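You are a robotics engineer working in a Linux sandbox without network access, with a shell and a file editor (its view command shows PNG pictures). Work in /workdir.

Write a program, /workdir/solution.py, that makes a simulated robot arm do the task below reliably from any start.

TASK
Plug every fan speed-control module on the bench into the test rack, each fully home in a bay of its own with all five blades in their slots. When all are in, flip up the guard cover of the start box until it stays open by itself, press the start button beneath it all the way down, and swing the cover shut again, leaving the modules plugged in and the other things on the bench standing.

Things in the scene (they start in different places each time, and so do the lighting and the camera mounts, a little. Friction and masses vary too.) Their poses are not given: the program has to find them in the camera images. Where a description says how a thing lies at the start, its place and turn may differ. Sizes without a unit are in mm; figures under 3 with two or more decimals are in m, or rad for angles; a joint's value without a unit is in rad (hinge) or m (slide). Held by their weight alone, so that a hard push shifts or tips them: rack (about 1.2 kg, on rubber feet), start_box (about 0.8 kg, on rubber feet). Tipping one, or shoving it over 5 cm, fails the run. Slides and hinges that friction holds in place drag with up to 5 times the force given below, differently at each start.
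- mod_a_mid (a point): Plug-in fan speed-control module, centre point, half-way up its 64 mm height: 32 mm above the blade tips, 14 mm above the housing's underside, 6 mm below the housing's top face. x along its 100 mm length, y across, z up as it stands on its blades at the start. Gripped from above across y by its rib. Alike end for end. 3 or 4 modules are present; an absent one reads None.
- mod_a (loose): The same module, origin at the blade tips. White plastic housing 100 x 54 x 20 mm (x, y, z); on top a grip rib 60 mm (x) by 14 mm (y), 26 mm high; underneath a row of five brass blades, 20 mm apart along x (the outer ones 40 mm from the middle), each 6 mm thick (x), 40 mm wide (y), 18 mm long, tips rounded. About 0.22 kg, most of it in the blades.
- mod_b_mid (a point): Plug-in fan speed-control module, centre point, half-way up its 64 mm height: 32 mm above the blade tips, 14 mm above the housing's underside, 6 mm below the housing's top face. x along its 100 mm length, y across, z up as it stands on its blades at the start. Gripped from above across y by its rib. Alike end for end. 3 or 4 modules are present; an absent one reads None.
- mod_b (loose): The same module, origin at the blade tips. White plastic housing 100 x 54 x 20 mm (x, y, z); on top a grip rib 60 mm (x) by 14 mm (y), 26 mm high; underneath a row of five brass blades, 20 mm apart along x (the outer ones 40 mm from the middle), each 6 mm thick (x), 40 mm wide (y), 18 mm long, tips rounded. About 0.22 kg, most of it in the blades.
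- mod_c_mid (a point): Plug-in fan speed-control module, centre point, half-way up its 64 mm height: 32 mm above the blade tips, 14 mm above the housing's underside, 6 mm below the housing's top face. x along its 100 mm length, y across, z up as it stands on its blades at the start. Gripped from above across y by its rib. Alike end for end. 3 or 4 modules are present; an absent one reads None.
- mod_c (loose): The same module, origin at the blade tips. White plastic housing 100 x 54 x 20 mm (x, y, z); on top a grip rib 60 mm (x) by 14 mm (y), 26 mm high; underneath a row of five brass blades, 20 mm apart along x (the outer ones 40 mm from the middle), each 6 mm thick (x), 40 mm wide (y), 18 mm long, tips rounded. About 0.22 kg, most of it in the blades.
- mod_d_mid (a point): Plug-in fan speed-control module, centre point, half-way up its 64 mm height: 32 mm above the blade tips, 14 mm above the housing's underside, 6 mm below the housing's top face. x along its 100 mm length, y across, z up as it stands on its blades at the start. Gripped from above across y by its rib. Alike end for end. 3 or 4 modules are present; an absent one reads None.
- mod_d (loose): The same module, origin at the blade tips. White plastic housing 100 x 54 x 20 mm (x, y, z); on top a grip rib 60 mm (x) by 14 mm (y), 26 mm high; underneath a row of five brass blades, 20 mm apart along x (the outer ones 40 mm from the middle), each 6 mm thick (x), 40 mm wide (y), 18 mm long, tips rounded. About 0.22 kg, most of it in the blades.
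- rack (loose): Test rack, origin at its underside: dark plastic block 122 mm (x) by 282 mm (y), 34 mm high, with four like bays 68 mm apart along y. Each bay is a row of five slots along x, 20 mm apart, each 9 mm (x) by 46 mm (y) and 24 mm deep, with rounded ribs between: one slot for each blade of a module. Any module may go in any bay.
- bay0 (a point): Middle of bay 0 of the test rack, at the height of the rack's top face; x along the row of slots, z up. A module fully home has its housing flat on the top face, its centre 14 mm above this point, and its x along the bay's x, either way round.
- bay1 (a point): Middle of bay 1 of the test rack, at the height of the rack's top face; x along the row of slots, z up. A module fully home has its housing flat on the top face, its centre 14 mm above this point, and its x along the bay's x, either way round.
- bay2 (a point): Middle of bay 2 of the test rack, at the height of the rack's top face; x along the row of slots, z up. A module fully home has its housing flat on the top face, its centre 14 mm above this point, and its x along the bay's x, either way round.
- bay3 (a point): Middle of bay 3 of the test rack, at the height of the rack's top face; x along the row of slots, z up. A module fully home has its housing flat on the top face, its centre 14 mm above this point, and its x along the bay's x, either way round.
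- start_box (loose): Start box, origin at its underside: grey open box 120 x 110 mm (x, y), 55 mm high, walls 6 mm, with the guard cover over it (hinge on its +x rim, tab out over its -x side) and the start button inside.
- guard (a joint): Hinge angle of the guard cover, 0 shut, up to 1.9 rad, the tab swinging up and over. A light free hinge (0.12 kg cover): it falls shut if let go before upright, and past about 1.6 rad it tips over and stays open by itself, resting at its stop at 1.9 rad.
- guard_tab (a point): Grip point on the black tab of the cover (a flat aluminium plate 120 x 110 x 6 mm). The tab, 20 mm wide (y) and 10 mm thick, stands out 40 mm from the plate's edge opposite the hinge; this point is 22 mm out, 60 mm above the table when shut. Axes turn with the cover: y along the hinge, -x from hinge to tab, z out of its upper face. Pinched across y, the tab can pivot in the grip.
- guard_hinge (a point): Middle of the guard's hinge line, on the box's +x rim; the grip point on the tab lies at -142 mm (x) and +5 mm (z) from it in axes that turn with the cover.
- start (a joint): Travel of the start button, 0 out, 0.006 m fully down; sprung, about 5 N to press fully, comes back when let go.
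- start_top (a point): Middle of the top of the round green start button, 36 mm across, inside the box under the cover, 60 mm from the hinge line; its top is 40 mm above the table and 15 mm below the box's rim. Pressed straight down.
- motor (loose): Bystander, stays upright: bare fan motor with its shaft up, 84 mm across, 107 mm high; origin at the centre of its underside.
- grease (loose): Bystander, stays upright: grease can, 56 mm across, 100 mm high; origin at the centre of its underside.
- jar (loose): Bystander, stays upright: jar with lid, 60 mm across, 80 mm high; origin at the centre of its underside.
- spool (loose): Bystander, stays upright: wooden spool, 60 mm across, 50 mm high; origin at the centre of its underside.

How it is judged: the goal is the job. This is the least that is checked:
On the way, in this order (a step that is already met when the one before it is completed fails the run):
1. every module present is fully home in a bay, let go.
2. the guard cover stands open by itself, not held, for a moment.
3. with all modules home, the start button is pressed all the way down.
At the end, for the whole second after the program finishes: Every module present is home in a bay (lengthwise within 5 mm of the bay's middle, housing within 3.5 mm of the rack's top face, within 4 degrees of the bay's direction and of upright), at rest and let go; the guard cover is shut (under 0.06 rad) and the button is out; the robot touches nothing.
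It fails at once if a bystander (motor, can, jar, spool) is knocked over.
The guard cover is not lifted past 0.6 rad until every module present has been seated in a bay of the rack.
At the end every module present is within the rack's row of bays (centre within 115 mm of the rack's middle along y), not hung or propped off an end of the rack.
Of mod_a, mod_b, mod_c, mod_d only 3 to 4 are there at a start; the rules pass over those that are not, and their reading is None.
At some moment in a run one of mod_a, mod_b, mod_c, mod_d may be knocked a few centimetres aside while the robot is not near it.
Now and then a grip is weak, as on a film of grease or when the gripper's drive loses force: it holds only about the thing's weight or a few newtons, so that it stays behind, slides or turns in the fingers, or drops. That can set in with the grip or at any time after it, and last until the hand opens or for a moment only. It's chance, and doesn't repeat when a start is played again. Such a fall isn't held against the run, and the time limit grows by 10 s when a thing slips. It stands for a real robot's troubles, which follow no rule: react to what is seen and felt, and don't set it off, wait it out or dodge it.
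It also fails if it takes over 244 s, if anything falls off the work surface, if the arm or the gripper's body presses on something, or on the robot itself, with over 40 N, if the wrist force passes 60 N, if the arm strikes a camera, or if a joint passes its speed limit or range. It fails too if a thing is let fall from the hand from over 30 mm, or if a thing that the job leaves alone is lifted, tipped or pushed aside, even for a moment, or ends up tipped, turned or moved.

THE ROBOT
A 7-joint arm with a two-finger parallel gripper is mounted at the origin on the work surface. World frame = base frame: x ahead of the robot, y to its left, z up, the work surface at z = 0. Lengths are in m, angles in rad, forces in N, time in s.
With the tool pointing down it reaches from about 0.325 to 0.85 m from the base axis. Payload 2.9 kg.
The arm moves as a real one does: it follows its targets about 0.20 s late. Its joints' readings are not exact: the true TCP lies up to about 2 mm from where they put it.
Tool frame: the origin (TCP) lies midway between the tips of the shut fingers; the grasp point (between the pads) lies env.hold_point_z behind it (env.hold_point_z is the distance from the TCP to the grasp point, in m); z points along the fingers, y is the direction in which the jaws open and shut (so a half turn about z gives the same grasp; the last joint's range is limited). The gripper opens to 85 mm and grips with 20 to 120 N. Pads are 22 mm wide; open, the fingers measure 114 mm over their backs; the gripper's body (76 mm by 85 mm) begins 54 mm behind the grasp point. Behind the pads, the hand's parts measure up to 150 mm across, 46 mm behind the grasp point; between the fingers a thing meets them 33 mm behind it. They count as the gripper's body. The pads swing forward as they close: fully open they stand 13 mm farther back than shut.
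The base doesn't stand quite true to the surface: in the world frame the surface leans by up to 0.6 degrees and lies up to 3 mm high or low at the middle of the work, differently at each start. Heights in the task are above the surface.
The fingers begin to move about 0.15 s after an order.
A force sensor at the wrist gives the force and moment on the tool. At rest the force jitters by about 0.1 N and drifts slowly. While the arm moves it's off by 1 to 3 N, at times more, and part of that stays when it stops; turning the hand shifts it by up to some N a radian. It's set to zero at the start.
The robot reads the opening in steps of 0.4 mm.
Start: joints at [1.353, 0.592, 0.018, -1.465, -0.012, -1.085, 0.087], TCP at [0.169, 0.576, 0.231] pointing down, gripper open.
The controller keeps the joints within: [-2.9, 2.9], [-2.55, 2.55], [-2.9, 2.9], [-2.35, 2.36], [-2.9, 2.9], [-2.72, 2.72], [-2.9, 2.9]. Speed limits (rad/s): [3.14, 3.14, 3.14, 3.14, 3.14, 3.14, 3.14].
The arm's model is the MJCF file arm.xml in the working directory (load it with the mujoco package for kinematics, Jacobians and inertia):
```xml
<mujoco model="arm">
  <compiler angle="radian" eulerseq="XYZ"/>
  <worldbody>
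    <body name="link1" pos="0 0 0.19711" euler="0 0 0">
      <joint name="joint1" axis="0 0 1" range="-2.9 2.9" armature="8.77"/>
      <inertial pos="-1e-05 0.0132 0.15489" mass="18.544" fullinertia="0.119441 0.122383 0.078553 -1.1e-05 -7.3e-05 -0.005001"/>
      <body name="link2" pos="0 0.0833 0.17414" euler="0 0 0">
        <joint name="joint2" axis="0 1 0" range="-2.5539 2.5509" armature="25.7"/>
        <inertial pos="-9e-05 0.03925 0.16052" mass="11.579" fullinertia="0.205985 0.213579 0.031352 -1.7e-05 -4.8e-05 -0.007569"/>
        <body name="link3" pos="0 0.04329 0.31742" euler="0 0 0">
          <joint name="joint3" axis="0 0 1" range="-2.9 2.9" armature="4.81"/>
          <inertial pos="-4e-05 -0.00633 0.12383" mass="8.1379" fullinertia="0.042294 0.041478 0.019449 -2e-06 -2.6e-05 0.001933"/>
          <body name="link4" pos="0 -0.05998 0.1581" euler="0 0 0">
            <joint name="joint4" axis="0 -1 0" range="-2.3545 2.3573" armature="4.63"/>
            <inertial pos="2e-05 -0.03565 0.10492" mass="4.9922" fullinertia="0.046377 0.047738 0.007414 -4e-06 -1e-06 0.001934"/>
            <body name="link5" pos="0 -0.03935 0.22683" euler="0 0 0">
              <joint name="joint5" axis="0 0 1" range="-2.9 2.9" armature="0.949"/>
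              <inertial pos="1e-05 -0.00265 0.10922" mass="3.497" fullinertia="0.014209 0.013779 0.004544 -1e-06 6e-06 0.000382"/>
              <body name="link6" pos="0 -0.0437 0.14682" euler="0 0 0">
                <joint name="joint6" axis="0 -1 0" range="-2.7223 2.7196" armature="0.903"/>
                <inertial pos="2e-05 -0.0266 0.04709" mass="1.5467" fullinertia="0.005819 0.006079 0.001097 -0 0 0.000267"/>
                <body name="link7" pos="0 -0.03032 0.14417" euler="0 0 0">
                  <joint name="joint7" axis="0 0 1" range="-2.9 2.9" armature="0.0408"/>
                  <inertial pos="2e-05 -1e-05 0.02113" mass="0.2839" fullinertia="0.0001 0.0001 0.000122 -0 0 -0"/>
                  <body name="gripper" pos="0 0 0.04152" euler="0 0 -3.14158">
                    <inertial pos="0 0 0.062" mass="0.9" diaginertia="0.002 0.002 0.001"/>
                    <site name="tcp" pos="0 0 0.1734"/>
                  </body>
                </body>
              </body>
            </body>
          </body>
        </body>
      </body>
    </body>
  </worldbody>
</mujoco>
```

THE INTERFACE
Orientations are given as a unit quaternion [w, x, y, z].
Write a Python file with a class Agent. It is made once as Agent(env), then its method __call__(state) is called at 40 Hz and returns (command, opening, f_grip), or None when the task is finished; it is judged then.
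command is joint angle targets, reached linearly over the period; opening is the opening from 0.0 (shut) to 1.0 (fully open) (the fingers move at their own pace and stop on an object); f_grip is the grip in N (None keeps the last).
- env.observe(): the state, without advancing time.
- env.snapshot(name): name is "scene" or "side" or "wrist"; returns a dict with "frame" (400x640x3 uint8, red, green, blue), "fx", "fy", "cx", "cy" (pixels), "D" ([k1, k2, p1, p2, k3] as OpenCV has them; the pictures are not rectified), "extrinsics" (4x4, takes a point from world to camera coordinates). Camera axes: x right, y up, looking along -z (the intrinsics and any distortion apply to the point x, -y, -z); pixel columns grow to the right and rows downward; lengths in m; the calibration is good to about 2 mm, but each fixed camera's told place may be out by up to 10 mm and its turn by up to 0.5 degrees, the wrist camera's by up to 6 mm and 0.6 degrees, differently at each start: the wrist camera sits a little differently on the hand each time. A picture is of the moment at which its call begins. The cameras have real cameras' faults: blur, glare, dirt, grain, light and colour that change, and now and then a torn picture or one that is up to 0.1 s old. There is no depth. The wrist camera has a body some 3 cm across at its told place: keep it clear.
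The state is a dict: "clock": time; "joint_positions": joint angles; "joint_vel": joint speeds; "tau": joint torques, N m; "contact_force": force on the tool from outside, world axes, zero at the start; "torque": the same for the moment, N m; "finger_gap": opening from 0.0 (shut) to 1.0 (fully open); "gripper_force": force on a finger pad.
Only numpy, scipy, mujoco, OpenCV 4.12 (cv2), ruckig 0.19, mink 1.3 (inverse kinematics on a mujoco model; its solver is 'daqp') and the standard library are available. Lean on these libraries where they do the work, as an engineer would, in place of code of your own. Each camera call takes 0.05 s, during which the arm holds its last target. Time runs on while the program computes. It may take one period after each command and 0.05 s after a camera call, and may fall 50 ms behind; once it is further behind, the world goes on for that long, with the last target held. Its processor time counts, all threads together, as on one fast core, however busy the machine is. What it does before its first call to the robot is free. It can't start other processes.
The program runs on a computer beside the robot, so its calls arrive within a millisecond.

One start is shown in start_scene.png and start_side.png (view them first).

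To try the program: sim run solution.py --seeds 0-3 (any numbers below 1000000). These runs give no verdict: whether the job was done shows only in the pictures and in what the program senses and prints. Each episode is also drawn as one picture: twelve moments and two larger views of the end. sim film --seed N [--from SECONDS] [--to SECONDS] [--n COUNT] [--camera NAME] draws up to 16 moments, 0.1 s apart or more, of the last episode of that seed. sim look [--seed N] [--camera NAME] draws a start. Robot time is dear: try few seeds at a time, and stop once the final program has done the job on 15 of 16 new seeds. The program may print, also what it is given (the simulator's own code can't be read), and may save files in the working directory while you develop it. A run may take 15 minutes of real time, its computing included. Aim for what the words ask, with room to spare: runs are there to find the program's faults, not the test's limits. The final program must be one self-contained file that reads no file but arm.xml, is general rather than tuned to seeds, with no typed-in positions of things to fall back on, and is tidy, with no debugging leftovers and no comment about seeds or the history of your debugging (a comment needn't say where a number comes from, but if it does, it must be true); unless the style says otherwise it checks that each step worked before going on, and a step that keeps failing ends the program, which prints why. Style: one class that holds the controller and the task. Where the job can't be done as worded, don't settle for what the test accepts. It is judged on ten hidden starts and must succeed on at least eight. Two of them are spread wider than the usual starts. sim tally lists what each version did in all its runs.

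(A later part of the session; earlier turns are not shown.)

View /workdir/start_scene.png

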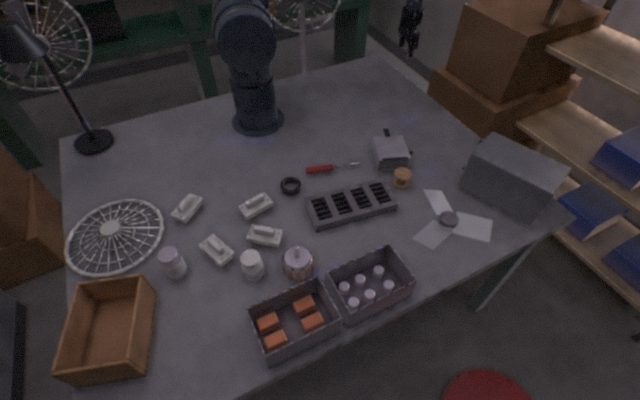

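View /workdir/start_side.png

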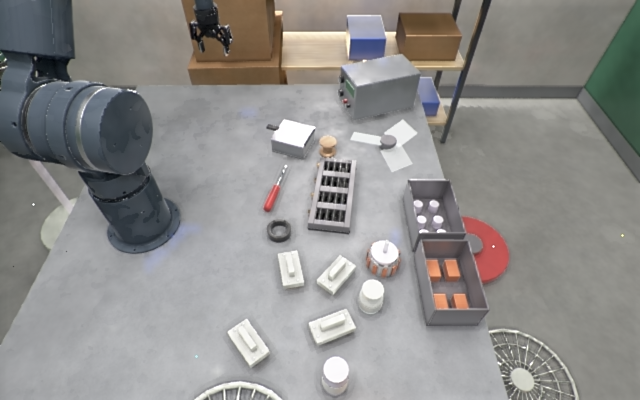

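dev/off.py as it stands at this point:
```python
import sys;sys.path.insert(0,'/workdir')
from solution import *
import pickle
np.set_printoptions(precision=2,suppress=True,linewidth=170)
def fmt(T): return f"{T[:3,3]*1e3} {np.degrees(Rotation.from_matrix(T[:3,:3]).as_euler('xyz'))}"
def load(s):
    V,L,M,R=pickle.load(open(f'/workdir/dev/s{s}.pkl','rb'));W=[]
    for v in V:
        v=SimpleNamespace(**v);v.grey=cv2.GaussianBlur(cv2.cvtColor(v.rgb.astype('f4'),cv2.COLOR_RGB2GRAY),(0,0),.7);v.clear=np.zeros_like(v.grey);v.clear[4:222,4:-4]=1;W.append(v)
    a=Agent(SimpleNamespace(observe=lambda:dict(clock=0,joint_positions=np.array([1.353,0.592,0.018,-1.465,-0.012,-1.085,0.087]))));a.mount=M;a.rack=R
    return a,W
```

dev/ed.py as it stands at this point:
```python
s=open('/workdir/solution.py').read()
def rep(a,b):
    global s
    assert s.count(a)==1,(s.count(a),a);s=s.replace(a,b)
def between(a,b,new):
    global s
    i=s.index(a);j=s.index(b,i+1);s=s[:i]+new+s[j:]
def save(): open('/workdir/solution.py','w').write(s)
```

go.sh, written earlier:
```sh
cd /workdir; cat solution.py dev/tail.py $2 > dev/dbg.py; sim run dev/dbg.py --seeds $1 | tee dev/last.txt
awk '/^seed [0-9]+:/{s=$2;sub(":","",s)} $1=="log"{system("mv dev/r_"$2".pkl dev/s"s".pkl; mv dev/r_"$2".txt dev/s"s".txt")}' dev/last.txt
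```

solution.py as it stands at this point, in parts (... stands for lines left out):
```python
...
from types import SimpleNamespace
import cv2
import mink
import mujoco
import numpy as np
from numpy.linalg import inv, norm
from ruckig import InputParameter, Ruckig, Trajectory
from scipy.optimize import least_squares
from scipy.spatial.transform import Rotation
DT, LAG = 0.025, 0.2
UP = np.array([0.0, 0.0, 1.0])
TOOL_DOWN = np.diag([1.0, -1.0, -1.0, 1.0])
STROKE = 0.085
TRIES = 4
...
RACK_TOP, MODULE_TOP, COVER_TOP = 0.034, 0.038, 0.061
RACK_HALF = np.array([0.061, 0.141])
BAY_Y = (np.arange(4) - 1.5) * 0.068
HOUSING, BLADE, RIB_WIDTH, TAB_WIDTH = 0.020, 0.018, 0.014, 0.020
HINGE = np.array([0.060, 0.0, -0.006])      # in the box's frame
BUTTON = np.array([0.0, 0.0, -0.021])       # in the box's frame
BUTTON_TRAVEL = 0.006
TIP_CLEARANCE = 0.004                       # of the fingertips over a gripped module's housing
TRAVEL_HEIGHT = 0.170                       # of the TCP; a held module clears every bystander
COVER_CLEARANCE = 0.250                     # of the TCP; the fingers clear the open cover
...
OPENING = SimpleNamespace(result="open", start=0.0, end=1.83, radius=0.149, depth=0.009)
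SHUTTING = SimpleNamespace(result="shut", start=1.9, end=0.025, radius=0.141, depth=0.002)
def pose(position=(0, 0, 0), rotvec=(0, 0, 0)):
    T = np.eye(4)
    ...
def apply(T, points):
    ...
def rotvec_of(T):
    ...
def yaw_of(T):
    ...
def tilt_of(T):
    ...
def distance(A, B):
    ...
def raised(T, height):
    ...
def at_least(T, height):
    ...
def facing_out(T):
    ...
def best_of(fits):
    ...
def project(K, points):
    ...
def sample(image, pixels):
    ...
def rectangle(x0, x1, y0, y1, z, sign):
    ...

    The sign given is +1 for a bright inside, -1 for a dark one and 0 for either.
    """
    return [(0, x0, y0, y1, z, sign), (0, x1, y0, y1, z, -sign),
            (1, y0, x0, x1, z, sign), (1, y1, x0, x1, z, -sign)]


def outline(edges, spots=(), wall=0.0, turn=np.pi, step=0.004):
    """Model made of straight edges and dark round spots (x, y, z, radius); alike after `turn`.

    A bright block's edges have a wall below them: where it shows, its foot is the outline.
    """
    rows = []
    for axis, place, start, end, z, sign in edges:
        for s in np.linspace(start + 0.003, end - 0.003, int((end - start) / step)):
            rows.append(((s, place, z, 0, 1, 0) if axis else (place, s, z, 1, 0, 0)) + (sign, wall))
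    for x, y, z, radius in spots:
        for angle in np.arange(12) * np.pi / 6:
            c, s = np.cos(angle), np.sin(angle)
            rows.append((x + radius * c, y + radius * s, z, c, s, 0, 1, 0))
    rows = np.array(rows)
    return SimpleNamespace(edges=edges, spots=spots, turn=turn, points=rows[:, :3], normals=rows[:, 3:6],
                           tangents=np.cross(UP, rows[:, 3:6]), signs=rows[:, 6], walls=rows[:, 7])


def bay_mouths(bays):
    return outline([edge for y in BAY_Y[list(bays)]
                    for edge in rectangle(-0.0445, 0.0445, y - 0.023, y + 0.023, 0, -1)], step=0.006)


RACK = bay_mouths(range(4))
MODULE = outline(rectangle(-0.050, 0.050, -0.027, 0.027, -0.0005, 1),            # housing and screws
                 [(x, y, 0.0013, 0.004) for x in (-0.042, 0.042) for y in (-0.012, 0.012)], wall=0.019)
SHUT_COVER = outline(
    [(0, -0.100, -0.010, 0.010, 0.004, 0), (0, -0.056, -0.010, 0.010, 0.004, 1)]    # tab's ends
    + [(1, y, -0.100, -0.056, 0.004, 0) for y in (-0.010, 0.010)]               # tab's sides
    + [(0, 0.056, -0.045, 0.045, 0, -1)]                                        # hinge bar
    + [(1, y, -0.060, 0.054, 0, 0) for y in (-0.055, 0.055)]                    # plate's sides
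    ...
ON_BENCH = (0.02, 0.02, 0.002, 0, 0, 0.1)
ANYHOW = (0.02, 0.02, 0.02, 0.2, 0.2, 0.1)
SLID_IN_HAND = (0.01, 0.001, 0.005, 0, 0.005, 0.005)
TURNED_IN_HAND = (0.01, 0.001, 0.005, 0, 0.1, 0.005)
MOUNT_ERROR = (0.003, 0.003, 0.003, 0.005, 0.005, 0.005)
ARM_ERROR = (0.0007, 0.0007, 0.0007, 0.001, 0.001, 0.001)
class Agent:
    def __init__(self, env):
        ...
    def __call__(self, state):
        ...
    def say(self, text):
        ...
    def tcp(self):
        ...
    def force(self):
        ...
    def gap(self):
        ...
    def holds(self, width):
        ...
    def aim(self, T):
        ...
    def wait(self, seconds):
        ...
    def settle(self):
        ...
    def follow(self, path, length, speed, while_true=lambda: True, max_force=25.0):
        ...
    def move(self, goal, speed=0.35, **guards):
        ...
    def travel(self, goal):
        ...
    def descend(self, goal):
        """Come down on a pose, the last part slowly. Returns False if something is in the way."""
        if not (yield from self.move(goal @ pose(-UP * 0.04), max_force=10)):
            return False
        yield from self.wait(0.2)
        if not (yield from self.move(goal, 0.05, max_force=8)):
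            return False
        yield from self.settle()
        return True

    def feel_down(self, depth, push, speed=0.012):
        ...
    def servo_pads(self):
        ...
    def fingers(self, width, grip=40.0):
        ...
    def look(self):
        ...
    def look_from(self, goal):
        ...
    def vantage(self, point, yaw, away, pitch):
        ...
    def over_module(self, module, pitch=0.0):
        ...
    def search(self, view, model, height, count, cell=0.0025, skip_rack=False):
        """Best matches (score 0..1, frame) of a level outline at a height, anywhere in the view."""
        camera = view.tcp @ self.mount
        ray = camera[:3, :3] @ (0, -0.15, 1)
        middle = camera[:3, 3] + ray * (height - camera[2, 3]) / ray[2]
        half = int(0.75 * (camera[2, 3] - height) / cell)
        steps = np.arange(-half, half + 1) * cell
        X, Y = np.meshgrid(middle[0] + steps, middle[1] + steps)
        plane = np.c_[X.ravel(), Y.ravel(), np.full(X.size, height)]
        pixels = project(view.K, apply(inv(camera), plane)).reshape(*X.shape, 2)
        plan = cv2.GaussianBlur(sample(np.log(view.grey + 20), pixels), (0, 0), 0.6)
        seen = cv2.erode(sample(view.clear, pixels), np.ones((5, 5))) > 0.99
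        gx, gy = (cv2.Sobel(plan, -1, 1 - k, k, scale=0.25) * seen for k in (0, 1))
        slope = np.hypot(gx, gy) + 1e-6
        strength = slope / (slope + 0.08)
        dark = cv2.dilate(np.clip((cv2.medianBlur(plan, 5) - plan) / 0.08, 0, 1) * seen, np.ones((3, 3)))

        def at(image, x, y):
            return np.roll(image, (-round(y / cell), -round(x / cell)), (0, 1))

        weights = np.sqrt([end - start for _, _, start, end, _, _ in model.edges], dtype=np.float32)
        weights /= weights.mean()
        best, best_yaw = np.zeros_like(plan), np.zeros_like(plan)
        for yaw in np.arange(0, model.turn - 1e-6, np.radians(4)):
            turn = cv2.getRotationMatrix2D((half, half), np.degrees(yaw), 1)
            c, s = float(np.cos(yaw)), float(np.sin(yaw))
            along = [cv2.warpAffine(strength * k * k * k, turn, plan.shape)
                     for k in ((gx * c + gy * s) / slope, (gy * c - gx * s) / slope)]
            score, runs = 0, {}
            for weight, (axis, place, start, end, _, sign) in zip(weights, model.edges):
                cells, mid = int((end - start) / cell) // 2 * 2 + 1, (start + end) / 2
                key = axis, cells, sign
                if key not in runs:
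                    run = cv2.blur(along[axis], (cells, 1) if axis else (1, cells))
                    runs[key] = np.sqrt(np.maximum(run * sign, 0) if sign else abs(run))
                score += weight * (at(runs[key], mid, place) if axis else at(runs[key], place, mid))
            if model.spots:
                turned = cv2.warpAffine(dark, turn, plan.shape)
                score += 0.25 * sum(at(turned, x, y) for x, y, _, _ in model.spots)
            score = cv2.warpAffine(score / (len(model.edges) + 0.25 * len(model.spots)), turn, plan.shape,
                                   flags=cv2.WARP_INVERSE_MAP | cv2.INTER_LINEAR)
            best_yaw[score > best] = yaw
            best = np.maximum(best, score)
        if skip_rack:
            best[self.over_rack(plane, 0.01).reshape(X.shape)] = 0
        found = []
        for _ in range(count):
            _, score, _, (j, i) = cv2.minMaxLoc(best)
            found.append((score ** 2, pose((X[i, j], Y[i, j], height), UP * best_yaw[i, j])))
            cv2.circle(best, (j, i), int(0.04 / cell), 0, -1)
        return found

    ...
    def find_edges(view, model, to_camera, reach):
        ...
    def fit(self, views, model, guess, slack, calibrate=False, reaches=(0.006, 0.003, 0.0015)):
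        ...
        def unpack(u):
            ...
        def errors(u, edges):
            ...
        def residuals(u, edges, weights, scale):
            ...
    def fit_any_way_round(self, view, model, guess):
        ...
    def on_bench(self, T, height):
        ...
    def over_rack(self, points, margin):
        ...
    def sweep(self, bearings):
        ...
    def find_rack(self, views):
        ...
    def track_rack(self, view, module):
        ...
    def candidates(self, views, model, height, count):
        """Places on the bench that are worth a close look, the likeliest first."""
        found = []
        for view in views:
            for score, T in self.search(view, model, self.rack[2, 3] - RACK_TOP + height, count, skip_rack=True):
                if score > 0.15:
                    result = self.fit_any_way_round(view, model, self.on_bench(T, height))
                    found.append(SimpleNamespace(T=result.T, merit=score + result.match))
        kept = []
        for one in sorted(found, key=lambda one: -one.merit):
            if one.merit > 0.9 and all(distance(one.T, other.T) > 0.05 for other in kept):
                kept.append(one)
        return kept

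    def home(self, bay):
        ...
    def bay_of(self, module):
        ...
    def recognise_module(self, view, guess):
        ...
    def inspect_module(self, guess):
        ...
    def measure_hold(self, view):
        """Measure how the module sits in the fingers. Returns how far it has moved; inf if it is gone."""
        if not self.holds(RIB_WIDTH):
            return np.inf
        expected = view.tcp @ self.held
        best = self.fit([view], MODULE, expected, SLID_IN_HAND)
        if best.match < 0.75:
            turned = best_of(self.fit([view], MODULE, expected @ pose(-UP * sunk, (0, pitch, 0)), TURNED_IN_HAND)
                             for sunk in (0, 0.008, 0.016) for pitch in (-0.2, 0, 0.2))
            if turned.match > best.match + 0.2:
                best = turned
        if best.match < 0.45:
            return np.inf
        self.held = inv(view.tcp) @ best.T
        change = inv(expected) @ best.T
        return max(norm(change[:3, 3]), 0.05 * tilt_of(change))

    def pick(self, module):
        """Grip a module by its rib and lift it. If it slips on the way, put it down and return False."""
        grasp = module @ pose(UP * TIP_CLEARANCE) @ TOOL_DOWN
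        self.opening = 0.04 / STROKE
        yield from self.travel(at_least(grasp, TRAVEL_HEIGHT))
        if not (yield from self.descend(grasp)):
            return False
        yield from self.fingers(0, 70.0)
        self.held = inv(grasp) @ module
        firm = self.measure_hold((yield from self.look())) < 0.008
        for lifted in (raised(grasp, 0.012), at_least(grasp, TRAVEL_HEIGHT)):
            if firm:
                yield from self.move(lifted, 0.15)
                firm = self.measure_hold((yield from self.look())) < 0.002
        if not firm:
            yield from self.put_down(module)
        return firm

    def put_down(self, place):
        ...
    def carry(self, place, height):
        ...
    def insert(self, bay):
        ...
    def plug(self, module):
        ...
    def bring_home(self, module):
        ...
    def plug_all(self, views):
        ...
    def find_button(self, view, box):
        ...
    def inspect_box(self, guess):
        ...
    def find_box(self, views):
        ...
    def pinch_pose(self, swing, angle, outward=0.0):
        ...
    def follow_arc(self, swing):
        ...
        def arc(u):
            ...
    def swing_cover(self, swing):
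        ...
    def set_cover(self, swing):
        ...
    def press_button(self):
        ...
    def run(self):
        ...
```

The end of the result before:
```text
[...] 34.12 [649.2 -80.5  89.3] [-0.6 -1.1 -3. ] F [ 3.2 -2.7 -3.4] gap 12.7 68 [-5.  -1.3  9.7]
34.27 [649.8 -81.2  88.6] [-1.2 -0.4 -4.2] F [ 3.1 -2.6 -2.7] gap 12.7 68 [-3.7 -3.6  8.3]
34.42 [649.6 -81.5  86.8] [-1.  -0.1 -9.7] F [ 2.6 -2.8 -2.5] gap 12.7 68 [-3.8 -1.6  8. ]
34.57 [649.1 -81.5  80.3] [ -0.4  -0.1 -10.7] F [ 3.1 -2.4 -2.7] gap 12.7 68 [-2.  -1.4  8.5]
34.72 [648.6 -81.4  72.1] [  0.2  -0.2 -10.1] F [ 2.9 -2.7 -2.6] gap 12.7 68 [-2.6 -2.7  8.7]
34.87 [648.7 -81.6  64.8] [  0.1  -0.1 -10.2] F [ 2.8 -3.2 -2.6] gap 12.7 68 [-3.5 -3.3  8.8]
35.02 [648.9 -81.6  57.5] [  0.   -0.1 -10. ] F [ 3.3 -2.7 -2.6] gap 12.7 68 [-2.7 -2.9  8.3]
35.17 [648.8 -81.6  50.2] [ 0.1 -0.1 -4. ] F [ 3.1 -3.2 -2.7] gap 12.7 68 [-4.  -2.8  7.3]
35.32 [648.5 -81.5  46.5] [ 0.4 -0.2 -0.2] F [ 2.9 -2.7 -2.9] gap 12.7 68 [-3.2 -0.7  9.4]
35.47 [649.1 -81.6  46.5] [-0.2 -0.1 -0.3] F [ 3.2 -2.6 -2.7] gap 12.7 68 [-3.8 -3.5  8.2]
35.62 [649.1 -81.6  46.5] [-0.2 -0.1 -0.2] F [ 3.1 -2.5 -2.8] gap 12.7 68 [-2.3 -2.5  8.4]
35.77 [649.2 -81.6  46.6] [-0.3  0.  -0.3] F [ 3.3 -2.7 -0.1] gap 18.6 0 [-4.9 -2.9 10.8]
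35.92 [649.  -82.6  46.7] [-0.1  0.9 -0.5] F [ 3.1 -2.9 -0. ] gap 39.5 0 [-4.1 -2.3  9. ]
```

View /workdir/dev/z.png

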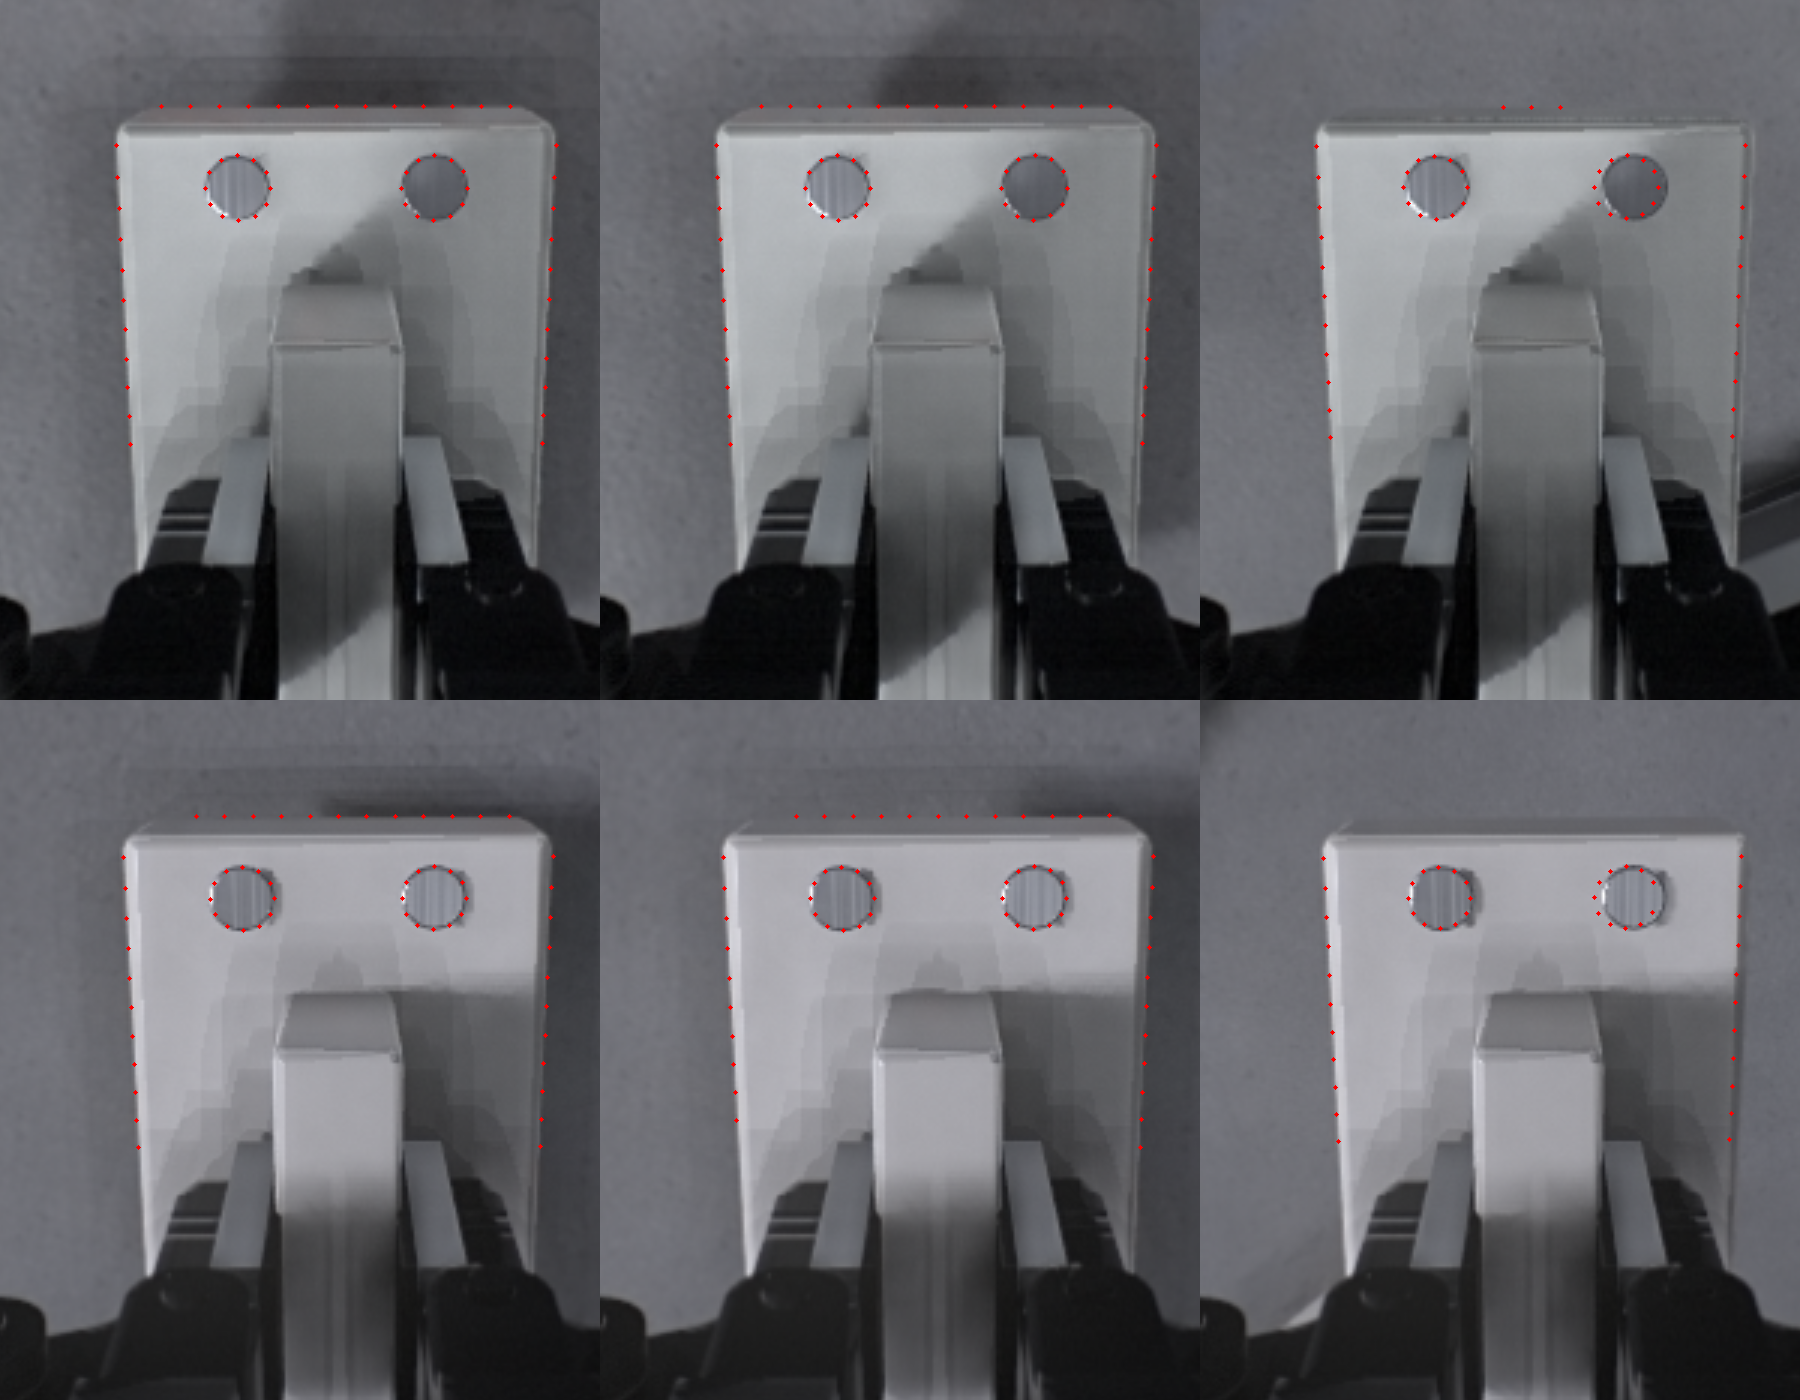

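```bash
cd /workdir; cat > dev/t7.py <<'E'
from off import *
def screws(n,edges):
    m=outline(edges or MODULE.edges,wall=.019)
    an=np.arange(n)*2*np.pi/n;N=np.c_[np.cos(an),np.sin(an),0*an]
    P=np.vstack([np.array(s[:3])+.004*N for s in MODULE.spots if s[0]>0]);N=np.vstack([N,N]);k=len(m.points) if edges else 0
    return SimpleNamespace(points=np.vstack([m.points[:k],P]),normals=np.vstack([m.normals[:k],N]),tangents=np.vstack([m.tangents[:k],np.cross(UP,N)]),signs=np.r_[m.signs[:k],np.ones(2*n)],walls=np.r_[m.walls[:k],np.zeros(2*n)])
Ms=[MODULE,screws(36,MODULE.edges),screws(24,None)]
for s in (1,3,7,8,9,10,11,12,20,21,22,23):
  a,V=load(s);L=pickle.load(open(f'/workdir/dev/s{s}.pkl','rb'))[1];G=[];last=-5
  for i,v in enumerate(V):
    if abs(L[np.searchsorted(L[:,0],v.t)-1,10]-.013)<.002:
        v.clear[4:250, 4:268] = v.clear[4:250, 378:-4] = 1
        if i!=last+1:G.append([])
        G[-1].append(v);last=i
  for g in G:
    o=f'{s:2d}'
    for m in Ms:
        H=TOOL_DOWN@pose(-UP*.004);t=''
        for v in g:
            r=a.fit([v],m,v.tcp@H,SLID_IN_HAND);H=inv(v.tcp)@r.T;t+=' %4.1f,%4.1f(%2d)'%(H[0,3]*1e3,H[2,3]*1e3,min(99,r.match*100))
        o+=' |'+t.ljust(42)
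    print(o)
E
python dev/t7.py
```

```text
 1 | -0.1, 4.9(88) -0.1, 5.1(88) -0.2, 5.6(94) | -0.1, 4.7(85) -0.1, 4.7(85) -0.2, 5.2(85) |  0.0, 4.2(81)  0.0, 4.1(81) -0.0, 4.3(83)
 1 |  1.2, 3.8(73)  1.3, 3.8(71)  1.0, 4.4(92) |  1.4, 3.6(74)  1.4, 3.6(76)  1.1, 4.0(86) |  1.4, 4.2(81)  1.4, 4.1(79)  1.1, 3.2(81)
 1 | -0.2, 4.3(66) -0.2, 6.5(85) -0.4, 7.4(85) | -0.0, 3.8(66) -0.0, 5.8(75) -0.3, 6.3(72) |  0.0, 3.9(72)  0.3, 3.8(70) -0.3, 5.2(75)
 1 | -1.4, 4.6(88) -1.4, 4.7(90) -1.4, 4.7(92) | -1.3, 4.3(86) -1.3, 4.3(87) -1.3, 4.3(90) | -1.1, 3.4(77) -1.1, 3.4(81) -1.1, 3.5(87)
 3 | -0.6, 6.1(94) -0.6, 6.2(93) -0.5, 5.6(94) | -0.5, 5.7(93) -0.4, 5.7(89) -0.4, 5.3(91) | -0.2, 4.5(87) -0.2, 4.6(87) -0.2, 4.6(87)
 3 |  0.6, 4.4(93)  0.6, 4.4(94)  0.6, 4.0(96) |  0.6, 4.3(92)  0.6, 4.4(92)  0.6, 3.9(92) |  0.7, 4.0(93)  0.7, 4.0(89)  0.6, 3.7(89)
 3 |  0.1, 3.7(96)  0.2, 3.7(96)  0.1, 3.6(93) |  0.2, 3.6(91)  0.2, 3.6(91)  0.2, 3.5(90) |  0.3, 3.5(89)  0.3, 3.4(89)  0.1, 3.9(89)
 3 | -1.9, 6.0(89) -1.8, 5.9(91) -1.8, 5.5(98) | -1.8, 5.8(89) -1.8, 5.8(90) -1.7, 5.3(93) | -1.6, 4.8(93) -1.6, 5.1(95) -1.6, 4.8(89)
 7 | -0.4, 4.3(98) -0.3, 4.3(98) -0.3, 4.2(93) | -0.3, 4.3(95) -0.3, 4.2(95) -0.3, 4.3(92) | -0.3, 4.5(93) -0.4, 4.5(93) -0.4, 4.9(91)
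 7 |  0.4, 4.3(94)  0.5, 4.4(93)  0.5, 3.8(93) |  0.5, 4.3(93)  0.5, 4.3(92)  0.5, 3.8(92) |  0.6, 3.7(91)  0.6, 3.8(91)  0.6, 3.7(95)
 7 | -0.1, 4.4(94) -0.1, 4.2(91) -0.0, 4.1(93) | -0.0, 4.2(92) -0.0, 4.0(90)  0.0, 4.0(89) |  0.2, 3.2(93)  0.2, 3.2(93)  0.3, 2.8(91)
 7 | -0.9, 4.2(93) -0.9, 4.1(93) -0.9, 4.3(93) | -0.8, 4.0(88) -0.8, 3.9(88) -0.8, 4.1(89) | -0.5, 2.8(91) -0.5, 2.7(91) -0.6, 3.1(89)
 8 |  0.8, 4.1(91)  0.9, 4.0(93)  0.9, 3.6(91) |  0.9, 3.9(90)  0.9, 3.8(91)  0.9, 3.2(86) |  1.1, 3.3(89)  1.1, 3.3(89)  1.1, 2.3(83)
 8 |  0.4, 4.6(93)  0.4, 4.6(94)  0.3, 4.3(91) |  0.4, 4.5(91)  0.4, 4.5(92)  0.4, 3.9(85) |  0.6, 4.0(93)  0.6, 4.1(93)  0.6, 3.1(89)
 8 | -0.7, 4.3(92) -0.7, 4.3(92) -0.6, 4.0(91) | -0.7, 4.3(89) -0.7, 4.2(89) -0.6, 4.0(86) | -0.6, 4.2(87) -0.6, 4.2(83) -0.5, 3.8(83)
 8 |  1.4, 2.6(88)  1.4, 2.6(88)  1.4, 2.4(94) |  1.5, 2.7(88)  1.5, 2.7(91)  1.5, 2.0(88) |  1.5, 3.1(85)  1.5, 3.2(85)  1.7, 1.1(89)
 9 | -1.4, 4.1(86) -1.8, 7.3(74)               | -1.4, 4.0(86) -1.3, 3.9(85)               | -1.3, 3.9(87) -1.3, 3.9(87)              
 9 | -1.1, 4.2(89) -1.1, 4.2(84)               | -1.0, 4.1(87) -1.0, 4.1(85)               | -1.0, 4.1(87) -1.0, 4.1(87)              
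 9 | -1.0, 4.5(88) -1.0, 4.8(76) -0.9, 4.1(83) | -0.9, 4.0(88) -0.8, 3.8(85) -0.7, 3.4(83) | -0.6, 2.8(95) -0.6, 2.7(93) -0.6, 2.7(89)
 9 | -0.8, 5.2(77) -0.9, 5.9(88)               | -0.6, 4.4(86) -0.6, 4.3(82)               | -0.3, 2.9(89) -0.3, 3.0(89)              
 9 | -1.2, 5.5(91) -1.4,16.6(91)               | -1.0, 5.2(88) -1.3,16.4(88)               | -0.8, 4.2(85) -1.0,14.9(89)              
 9 | -1.2, 5.6(89) -1.1, 5.6(91) -1.1, 5.4(89) | -1.0, 5.3(87) -1.0, 5.3(87) -1.0, 4.9(85) | -0.8, 4.4(81) -0.8, 4.5(81) -0.8, 4.3(83)
10 | -1.5, 4.5(98) -1.4, 4.4(98)               | -1.4, 4.2(97) -1.4, 4.1(97)               | -1.2, 3.5(95) -1.2, 3.4(95)              
10 | -0.4, 4.4(94) -0.4, 4.3(94) -0.4, 4.1(94) | -0.3, 4.3(91) -0.3, 4.2(92) -0.3, 3.9(91) | -0.1, 3.7(93) -0.1, 3.8(95) -0.1, 3.1(91)
10 |  0.8, 4.4(94)  0.8, 4.4(94)               |  0.9, 4.2(92)  0.9, 4.1(92)               |  1.1, 3.3(91)  1.1, 3.3(91)              
10 | -0.6, 4.6(96) -0.6,10.9(96)               | -0.6, 4.5(92) -0.6,10.9(94)               | -0.6, 4.4(91) -0.5,10.6(91)              
10 | -1.4, 4.3(96) -1.3, 4.3(94) -1.3, 4.0(94) | -1.3, 4.3(94) -1.3, 4.2(93) -1.3, 4.0(93) | -1.3, 4.2(93) -1.3, 4.5(91) -1.3, 4.6(93)
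11 | -1.0, 4.7(91) -1.0, 4.7(89)               | -0.9, 4.4(90) -0.9, 4.4(86)               | -0.7, 3.5(93) -0.7, 3.5(93)              
11 | -0.3, 4.3(91) -0.2, 4.3(91) -0.5, 4.8(92) | -0.2, 4.3(86) -0.2, 4.2(86) -0.5, 4.7(87) | -0.1, 4.1(83) -0.1, 4.3(81) -0.4, 4.7(85)
11 | -1.2, 4.1(94) -1.2, 4.1(84)               | -1.2, 4.0(93) -1.2, 4.0(90)               | -1.3, 4.4(91) -1.2, 4.4(91)              
12 | -0.6, 4.4(89) -0.6, 4.4(91)               | -0.6, 4.2(84) -0.6, 4.3(85)               | -0.7, 3.7(85) -0.6, 3.8(85)              
12 | -0.2, 6.9(71) -0.2, 7.2(71) -0.2, 6.9(71) |  0.2, 3.0(84)  0.2, 3.0(82)  0.2, 3.1(79) |  0.2, 2.7(79)  0.2, 2.3(77)  0.1, 3.3(85)
12 | -0.9, 3.8(84) -0.8, 3.7(84)               | -0.7, 3.5(78) -0.7, 3.4(78)               | -0.7, 2.9(72) -0.6, 2.7(75)              
12 |  0.4, 3.9(91)  0.5, 3.9(93)  0.3, 4.1(81) |  0.5, 3.7(88)  0.6, 3.7(89)  0.3, 3.7(83) |  0.6, 3.8(89)  0.7, 3.7(87)  0.3, 3.3(81)
20 | -0.2, 4.1(91) -0.2, 4.1(91) -0.8, 7.9(59) | -0.1, 4.1(87) -0.1, 4.0(88) -0.0, 3.9(70) |  0.1, 3.4(85)  0.1, 3.3(87)  0.1, 3.4(91)
20 |  0.1, 4.2(91)  0.1, 4.1(93) -0.6, 7.7(57) |  0.1, 4.0(87)  0.1, 3.9(87)  0.2, 3.9(71) |  0.3, 3.3(85)  0.3, 3.2(85)  0.4, 3.3(89)
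20 | -0.0, 4.2(93)  0.0, 4.1(93) -0.6, 7.8(57) |  0.0, 4.1(87)  0.0, 4.0(87)  0.1, 3.9(71) |  0.2, 3.4(87)  0.2, 3.3(87)  0.2, 3.4(91)
20 |  0.1, 4.2(93)  0.1, 4.1(93) -0.6, 7.8(57) |  0.1, 4.0(87)  0.1, 3.9(87)  0.2, 3.9(71) |  0.3, 3.3(85)  0.3, 3.2(85)  0.4, 3.3(89)
21 | -0.4, 4.2(91) -0.4, 4.3(91) -0.6, 6.6(66) | -0.3, 3.8(87) -0.3, 3.8(85) -0.3, 4.0(68) | -0.2, 2.8(85) -0.1, 2.8(85) -0.1, 2.8(85)
21 | -0.1, 4.2(89) -0.1, 4.2(89) -0.3, 6.8(64) | -0.1, 3.8(85) -0.1, 3.8(85)  0.0, 3.9(65) |  0.2, 2.7(83)  0.2, 2.7(83)  0.2, 2.6(85)
21 | -0.0, 4.2(89) -0.0, 4.3(91) -0.2, 6.7(66) |  0.0, 3.9(85)  0.0, 3.9(85)  0.1, 4.0(68) |  0.2, 2.7(83)  0.2, 2.7(85)  0.2, 2.8(85)
21 |  0.7, 4.2(91)  0.7, 4.3(93)  0.5, 6.9(68) |  0.8, 3.8(87)  0.8, 3.9(88)  0.8, 4.0(70) |  1.0, 2.6(87)  1.0, 2.6(87)  1.0, 2.6(85)
22 | -0.6, 3.8(84) -0.5, 3.6(86) -1.2, 7.8(52) | -0.4, 3.3(75) -0.4, 3.1(79) -0.3, 2.7(59) | -0.4, 3.2(75) -0.5, 3.6(72) -0.5, 3.8(70)
22 | -1.4, 4.7(89) -1.3, 4.6(85) -2.1, 8.7(52) | -1.2, 4.1(80) -1.1, 4.0(80) -0.9, 2.7(66) | -0.8, 2.1(85) -0.7, 1.8(81) -0.8, 2.4(75)
22 | -0.5, 4.5(86) -0.5, 4.4(84) -1.2, 8.4(52) | -0.4, 4.1(78) -0.4, 4.0(78) -0.2, 3.3(60) | -0.4, 4.4(75) -0.4, 4.6(72) -0.4, 4.4(75)
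22 | -1.1, 4.4(87) -1.1, 4.4(85) -1.9,12.9(52) | -0.9, 4.0(83) -1.0, 4.0(83) -0.7, 6.7(66) | -0.9, 3.9(89) -0.9, 4.0(85) -0.4, 5.6(77)
23 | -0.0, 4.6(92) -0.0, 4.6(89) -0.3, 7.3(78) | -0.0, 4.5(91) -0.0, 4.5(89) -0.0, 4.5(81) | -0.1, 4.6(87) -0.1, 4.6(89) -0.1, 4.5(89)
23 | -0.3, 4.1(91)  0.0, 6.5(89)               | -0.3, 4.0(89)  0.0, 6.5(88)               | -0.3, 4.1(89)  0.0, 6.5(87)              
23 |  0.3, 4.6(91)  0.4, 4.6(89)  0.1, 7.1(80) |  0.4, 4.4(90)  0.4, 4.4(89)  0.4, 4.3(82) |  0.3, 4.4(89)  0.3, 4.5(89)  0.3, 4.4(89)
23 |  0.1, 4.4(91)  0.4, 6.8(89)               |  0.2, 4.4(89)  0.4, 6.7(88)               |  0.2, 4.4(85)  0.4, 6.8(89)
```

```bash
cd /workdir/dev; python - <<'E'
from ed import *
rep('turn=np.pi, step=0.004):','turn=np.pi, step=0.004, per_spot=12):')
rep('np.arange(12) * np.pi / 6','np.arange(per_spot) * 2 * np.pi / per_spot')
between('MODULE = outline','# How far','''HOUSING_EDGES = rectangle(-0.050, 0.050, -0.027, 0.027, -0.0005, 1)
SCREWS = [(x, y, 0.0013, 0.004) for x in (-0.042, 0.042) for y in (-0.012, 0.012)]
MODULE = outline(HOUSING_EDGES, SCREWS, wall=0.019)
# From close by the housing's bevels can blend into the background, so the screws count for more.
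HELD_MODULE = outline(HOUSING_EDGES, SCREWS, wall=0.019, per_spot=40)
SHUT_COVER = outline(
    [(0, -0.100, -0.010, 0.010, 0.004, 0), (0, -0.056, -0.010, 0.010, 0.004, 1)]    # tab's ends
    + [(1, y, -0.100, -0.056, 0.004, 0) for y in (-0.010, 0.010)]                   # tab's sides
    + [(0, 0.056, -0.045, 0.045, 0, -1)]                                            # hinge bar
    + [(1, y, -0.060, 0.054, 0, 0) for y in (-0.055, 0.055)]                        # plate's sides
    + [(0, -0.060, -0.055, -0.012, 0, 0), (0, -0.060, 0.012, 0.055, 0, 0)],         # plate's front
    turn=2 * np.pi, step=0.003)

''')
rep('self.fit([view], MODULE, expected, SLID','self.fit([view], HELD_MODULE, expected, SLID')
between('            turned = best_of','            if turned.match','''            starts = [expected @ pose(-UP * sunk, (0, pitch, 0))
                      for sunk in (0, 0.008, 0.016) for pitch in (-0.2, 0, 0.2)]
            turned = best_of(self.fit([view], HELD_MODULE, T, TURNED_IN_HAND) for T in starts)
''')
rep('self.look())) < 0.002','self.look())) < 0.003')
rep('if best.match < 0.45','if best.match < 0.4')
rep('goal @ pose(-UP * 0.04), max_force=10','goal @ pose(-UP * 0.04), 0.22, max_force=10')
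rep('''        found = []
        for view in views:
            for score, T in self.search(view, model, self.rack[2, 3] - RACK_TOP + height, count''','''        found, level = [], self.rack[2, 3] - RACK_TOP + height
        for view in views:
            for score, T in self.search(view, model, level, count''')
save()
E
cd ..; time bash dev/go.sh 22,30,31,32; for s in 22 30 31 32; do echo == $s; grep -v -e ' hold [01]\.' -e '\*\*' dev/s$s.txt; done
```

```text
seed 22: ran (157.29 s, 8.29 s of it while the program computed)
  peaks (forces smoothed over 0.04 s; joint_speed as a share of its limit): {'wrist_N': 21.53, 'joint_speed': 0.73}
  printed:
    [ 33.8 s] the grip did not hold the module
    [ 53.1 s] module home in bay 3
    [ 73.1 s] module home in bay 2
    [ 93.2 s] module home in bay 1
    [113.1 s] module home in bay 0
    [134.8 s] the cover is open
    [141.7 s] start button pressed
    [155.8 s] the cover is shut
    log 530802
seed 30: ran (148.41 s, 9.26 s of it while the program computed)
  peaks (forces smoothed over 0.04 s; joint_speed as a share of its limit): {'wrist_N': 20.08, 'joint_speed': 0.72}
  printed:
    [ 45.3 s] module home in bay 3
    [ 65.7 s] module home in bay 2
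    [ 85.3 s] module home in bay 1
    [104.7 s] module home in bay 0
    [125.6 s] the cover is open
    [132.5 s] start button pressed
    [146.7 s] the cover is shut
    log 551006
seed 31: ran (139.51 s, 8.56 s of it while the program computed)
  peaks (forces smoothed over 0.04 s; joint_speed as a share of its limit): {'wrist_N': 19.56, 'joint_speed': 0.73}
  printed:
    [ 44.1 s] module home in bay 3
    [ 65.2 s] module home in bay 2
    [ 86.7 s] module home in bay 1
    [116.5 s] the cover is open
    [123.4 s] start button pressed
    [137.9 s] the cover is shut
    log 522606
seed 32: ran (156.08 s, 9.68 s of it while the program computed)
  peaks (forces smoothed over 0.04 s; joint_speed as a share of its limit): {'wrist_N': 26.72, 'joint_speed': 0.73}
  printed:
    [ 46.9 s] module home in bay 3
    [ 67.1 s] module home in bay 2
    [103.9 s] module home in bay 1
    [133.4 s] the cover is open
    [140.2 s] start button pressed
    [154.5 s] the cover is shut
    log 525410
seed 22 drawn, picture: /workdir/pics/film_27_22.png
seed 30 drawn, picture: /workdir/pics/film_27_30.png
seed 31 drawn, picture: /workdir/pics/film_27_31.png
seed 32 drawn, picture: /workdir/pics/film_27_32.png
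4 run
== 22
[ 23.7] v10 mount [ 0.2 -1.9 -1.2] [-0.2 -0.   0.1] 0.96 rack [516.6 138.5  30.2] [ 0.   0.2 -2.7]
[ 23.7] v10 cand 1.73[ 580.8 -389.7] 1.73[ 415.5 -336.6] 1.70[ 559.7 -137.1] 1.69[ 424.9 -199.3]
[ 27.5] v11 module [ 557.6 -136.3   33.1] [ 0.1  0.1 39.1] d [-1.2  1.9  0.4] [ 0.   0.  -0.2] m0.93
[ 32.8] v13 hold 10.3 m0.80 [ -1.3  -0.1 -14.2] [0.  0.1 0. ] gap 13.0 gf 27
[ 36.0] v14 module [ 558.  -136.6   32.8] [ 0.1  0.1 39.1] d [ 0.2 -0.5 -0.3] [0. 0. 0.] m0.92
[ 50.3] v18 feel True moved [  0.1  -0.1 -25.2] Fmax [ 4.6  1.2 19.6]
[ 53.1] v19 module [522.3 240.8  47.7] [ 0.1  0.4 -2.4] d [ 0.7  0.7 -2.5] [0.1 0.3 0.3] m0.92
[ 56.3] v20 module [ 424.6 -197.2   33.7] [  -0.2    0.  -100.2] d [-2.  -0.6 -0.2] [0. 0. 0.] m0.83
[ 70.3] v24 feel True moved [ -0.4  -0.3 -24.1] Fmax [ 5.3  1.  22. ]
[ 73.1] v25 module [518.7 172.6  48.7] [-0.3  1.1 -2.6] d [ 0.4  0.7 -1.6] [-0.3  0.9  0.2] m0.94
[ 76.3] v26 module [ 416.3 -335.2   34.7] [0.1 0.2 9.1] d [1.  1.2 1.2] [-0.  0.  0.] m0.98
[ 83.4] v29 hold 2.9 m0.77 [-1.3 -0.1 -7.2] [0.  0.1 0.1] gap 12.3 gf 74
[ 90.4] v30 feel True moved [  0.3  -0.2 -23.6] Fmax [ 4.   2.5 21.6]
[ 93.2] v31 module [515.4 104.4  49.2] [ 0.5  0.7 -2.5] d [ 0.9  0.4 -1. ] [0.5 0.5 0.1] m0.90
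[ 96.3] v32 module [ 578.1 -388.2   33.7] [ -0.2   0.  -95.1] d [-1.2 -2.8  0.6] [0. 0. 0.] m0.90
[110.3] v36 feel True moved [  0.3   0.1 -23.9] Fmax [ 3.7  2.3 23.7]
[113.1] v37 module [512.7  37.3  48.9] [ 0.1  0.5 -2.6] d [ 0.9  0.8 -1.3] [0.  0.4 0.2] m0.93
[113.1] v37 cand 1.70[463.6 473.3]
[119.2] v38 box shut [463.  472.1  55.3] [ 0.1  0.1 20.5] d [-1.  -0.9 -1.7] [ 0.   0.  -0.2] m0.96
[132.8] v38 swing F [-6.  -3.  -4.3] [2.1 2.7 8.7]
[134.8] v39 box open [460.8 472.4  55.3] [ 0.1  0.1 20.5] d [-2.  1.  0.] [-0.  0. -0.] m0.59
[140.0] v39 feel True moved [  0.2  -0.1 -12.7] Fmax [ 5.1  2.4 17.4]
[154.7] v39 swing F [-4.2 -1.6 -4.5] [2.6 3.1 6. ]
[155.8] v40 box shut [460.2 473.   55.4] [ 0.1  0.1 20.7] d [-0.3  0.8  0.1] [0.  0.  0.2] m0.92
== 30
[ 23.4] v10 mount [ 0.2 -3.1 -2.4] [-0.4  0.3  0.1] 0.99 rack [641.9 112.4  31.6] [ 0.1 -0.5 -3.9]
[ 23.4] v10 cand 1.77[ 534.2 -272.4] 1.74[ 573.  -389.3] 1.71[ 667.7 -251.6] 1.70[ 442.8 -137.5]
[ 28.3] v11 module [ 442.5 -136.5   33.6] [   0.5    0.2 -106.1] d [-0.9 -0.5  0.4] [-0.  0. -0.] m0.92
[ 42.5] v15 feel True moved [  0.1  -0.2 -24.1] Fmax [ 3.1  3.3 14. ]
[ 45.3] v16 module [649.  214.5  50. ] [ 1.2 -0.6 -3.6] d [ 0.7  0.7 -1.8] [ 1.1 -0.1  0.2] m0.91
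[ 49.0] v17 module [ 664.4 -251.8   35.4] [-0.1 -0.5 10.5] d [-3.3  0.4  0.4] [ 0.   0.  -0.1] m0.93
[ 62.7] v21 feel True moved [  0.1   0.6 -24. ] Fmax [ 3.8  1.  14.7]
[ 65.7] v22 module [644.6 147.3  50.2] [ 1.  -0.4 -3.6] d [ 1.   1.6 -1.5] [0.9 0.1 0.4] m0.92
[ 68.4] v23 module [ 532.1 -271.8   34.9] [  0.4  -0.3 -43.9] d [-1.9 -1.   0.9] [ 0.   0.  -0.1] m0.96
[ 82.4] v27 feel True moved [  0.2  -0.5 -23.6] Fmax [ 4.3  2.  16.4]
[ 85.3] v28 module [639.6  78.1  50.4] [ 2.2 -1.2 -3.8] d [ 1.   0.4 -1.2] [ 2.2 -0.7  0.1] m0.94
[ 88.2] v29 module [ 570.5 -388.6   36.2] [  0.4  -0.3 -50.9] d [-2.2 -1.5  1.4] [-0.   0.  -0.1] m0.95
[101.9] v33 feel True moved [  0.6  -0.2 -22.6] Fmax [ 1.7  1.2 16.7]
[104.7] v34 module [635.6  10.9  51.4] [ 1.4 -0.7 -3.8] d [ 1.1  0.5 -0.1] [ 1.3 -0.2  0.1] m0.95
[104.7] v34 cand 1.44[386.9 351.3] 0.91[707.3  38.1]
[110.2] v35 box shut [385.4 350.2  53.4] [-0.1 -0.5 18.1] d [-1.8 -0.5 -1.7] [-0.  0.  0.] m0.92
[123.8] v35 swing F [-5.9 -2.7 -4.9] [ 1.5  2.5 10.7]
[125.6] v36 box open [386.1 350.1  53.4] [-0.1 -0.5 18.1] d [ 0.7 -0.4  0. ] [-0.  0.  0.] m0.76
[130.9] v36 feel True moved [  0.6  -0.5 -11.9] Fmax [ 4.4  0.8 20.1]
[145.7] v36 swing F [-5.9 -1.  -5.8] [ 2.7  3.4 15.3]
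[146.7] v37 box shut [385.7 350.3  54.7] [-0.1 -0.5 18.2] d [-0.3  0.3  1.3] [-0.   0.   0.1] m0.92
== 31
[ 23.1] v10 mount [-3.4  2.5  2.1] [-0.  -0.3 -0.1] 0.96 rack [555.8  39.2  33.4] [ 0.5 -0.5 -6.3]
[ 23.1] v10 cand 1.69[ 459.6 -379.8] 1.67[ 645.1 -320.4] 1.66[ 501.6 -219.5]
[ 27.6] v11 module [ 501.2 -219.1   34.7] [   0.4    0.6 -106.8] d [-0.3 -0.6  0.3] [-0.  0.  0.] m0.94
[ 41.4] v15 feel True moved [ -0.1  -0.3 -24.1] Fmax [ 4.3  1.4 17.7]
[ 44.1] v16 module [566.2 140.6  52.7] [ 1.4 -1.7 -6.2] d [ 0.1 -0.1 -1.6] [ 0.9 -1.1  0.1] m0.95
[ 48.6] v18 module [ 680.4 -316.8   35.2] [  0.8   0.1 -57.4] d [16.9 31.2  0.8] [ 0.   0.  -1.7] m0.95
[ 62.4] v22 feel True moved [ -0.1  -0.3 -24.2] Fmax [ 4.7  1.7 22.1]
[ 65.2] v23 module [559.4  72.5  52.2] [ 1.5  0.7 -6.3] d [ 0.4 -0.2 -1.5] [1.  1.3 0.1] m0.95
[ 68.1] v24 module [ 458.7 -378.9   33.5] [  0.7  -0.3 -30.3] d [-1.2  0.3  1.3] [ 0.   0.  -0.1] m0.92
[ 81.8] v28 feel True moved [  0.2   0.1 -23.7] Fmax [ 4.2  2.4 20.1]
[ 86.7] v30 module [552.1   5.3  52.4] [ 1.3 -0.6 -6.3] d [ 0.4  0.3 -0.7] [ 0.7 -0.1 -0. ] m0.89
[ 94.8] v34 cand 
[ 94.8] v34 cand 1.70[522.8 395.7]
[101.1] v35 box shut [521.6 396.4  60.8] [ 0.3 -0.7 15. ] d [-1.   0.9 -0.6] [-0.   0.  -0.2] m1.00
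[114.6] v35 swing F [-6.6 -2.  -3.7] [2.3 2.8 9.2]
[116.5] v36 box open [519.5 397.1  60.7] [ 0.3 -0.7 15. ] d [-1.9  1.2  0. ] [-0.  0. -0.] m0.66
[121.7] v36 feel True moved [  0.6  -0.5 -13.5] Fmax [ 2.5  3.1 17.1]
[136.5] v36 swing F [-3.2 -2.3 -5. ] [2.6 2.1 4.8]
[137.9] v37 box shut [519.  397.9  60.9] [ 0.3 -0.7 14.9] d [-0.3  0.9  0.2] [-0.   0.  -0.2] m0.97
== 32
[ 22.9] v10 mount [ 0.5 -0.2  3.5] [-0.   0.2  0. ] 0.95 rack [495.6  69.8  33.4] [ 0.4 -0.2 -9. ]
[ 22.9] v10 cand 1.75[ 551.8 -224.7] 1.71[ 511.1 -411.2] 1.55[ 361.3 -296. ]
[ 30.0] v12 module [ 514.5 -209.9   34.5] [   0.2    0.4 -108.4] d [ -2.6 -40.    0.4] [-0.   0.  -0.4] m0.90
[ 44.1] v16 feel True moved [  0.1   0.1 -24.4] Fmax [ 4.   1.8 20.2]
[ 46.9] v17 module [511.2 167.9  51.6] [ 1.6 -0.4 -9.1] d [ 0.8 -2.8 -2.5] [ 1.2 -0.2  0.1] m0.96
[ 50.2] v18 module [ 359.7 -296.2   34.6] [ 0.2 -0.4 34. ] d [-1.4  0.8  0.7] [ 0.   0.  -0.1] m0.89
[ 64.3] v22 feel True moved [  0.1   0.5 -24.2] Fmax [ 5.1  2.6 23.1]
[ 67.1] v23 module [500.9 101.5  52.1] [ 2.1  0.5 -8.8] d [ 0.6 -1.6 -1.5] [1.7 0.7 0.3] m0.96
[ 70.2] v24 module [ 510.8 -410.3   35.1] [  0.4   0.2 -65.5] d [-1.   0.2  1.7] [-0.   0.  -0.1] m0.90
[ 84.2] v28 feel True moved [  0.3  -0.2 -23. ] Fmax [ 3.1  3.9 21.4]
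[ 89.0] v30 module [490.3  33.1  53.1] [ 5.2 -0.2 -9.1] d [ 0.7 -2.6 -0.1] [ 4.8  0.  -0. ] m0.93
[101.1] v34 feel True moved [  0.6   0.6 -22.8] Fmax [ 2.   3.  12.6]
[103.9] v35 module [490.6  36.7  52.5] [ 1.9 -0.9 -9.2] d [ 0.2  1.  -0.7] [ 1.5 -0.7 -0. ] m0.97
[112.2] v39 cand 
[112.2] v39 cand 1.71[349.6 373.7]
[118.0] v40 box shut [349.3 372.9  58.4] [ 0.2 -0.4 21.1] d [-0.6 -0.7 -1.8] [0. 0. 0.] m0.96
[131.6] v40 swing F [-5.7 -2.4 -4.4] [ 2.2  2.8 10.4]
[133.4] v41 box open [347.3 372.7  58.4] [ 0.2 -0.4 21.1] d [-2.   0.6  0. ] [-0.  0.  0.] m0.58
[138.5] v41 feel True moved [  0.5  -0.4 -12.6] Fmax [ 2.8  1.6 19.9]
[153.3] v41 swing F [-3.8 -2.3 -5.7] [2.3 3.1 1.6]
[154.5] v42 box shut [347.6 373.4  58.6] [ 0.3 -0.4 20.6] d [0.6 0.4 0.1] [ 0.   0.  -0.5] m0.96

real	6m48.258s
user	0m0.061s
sys	0m0.026s
```

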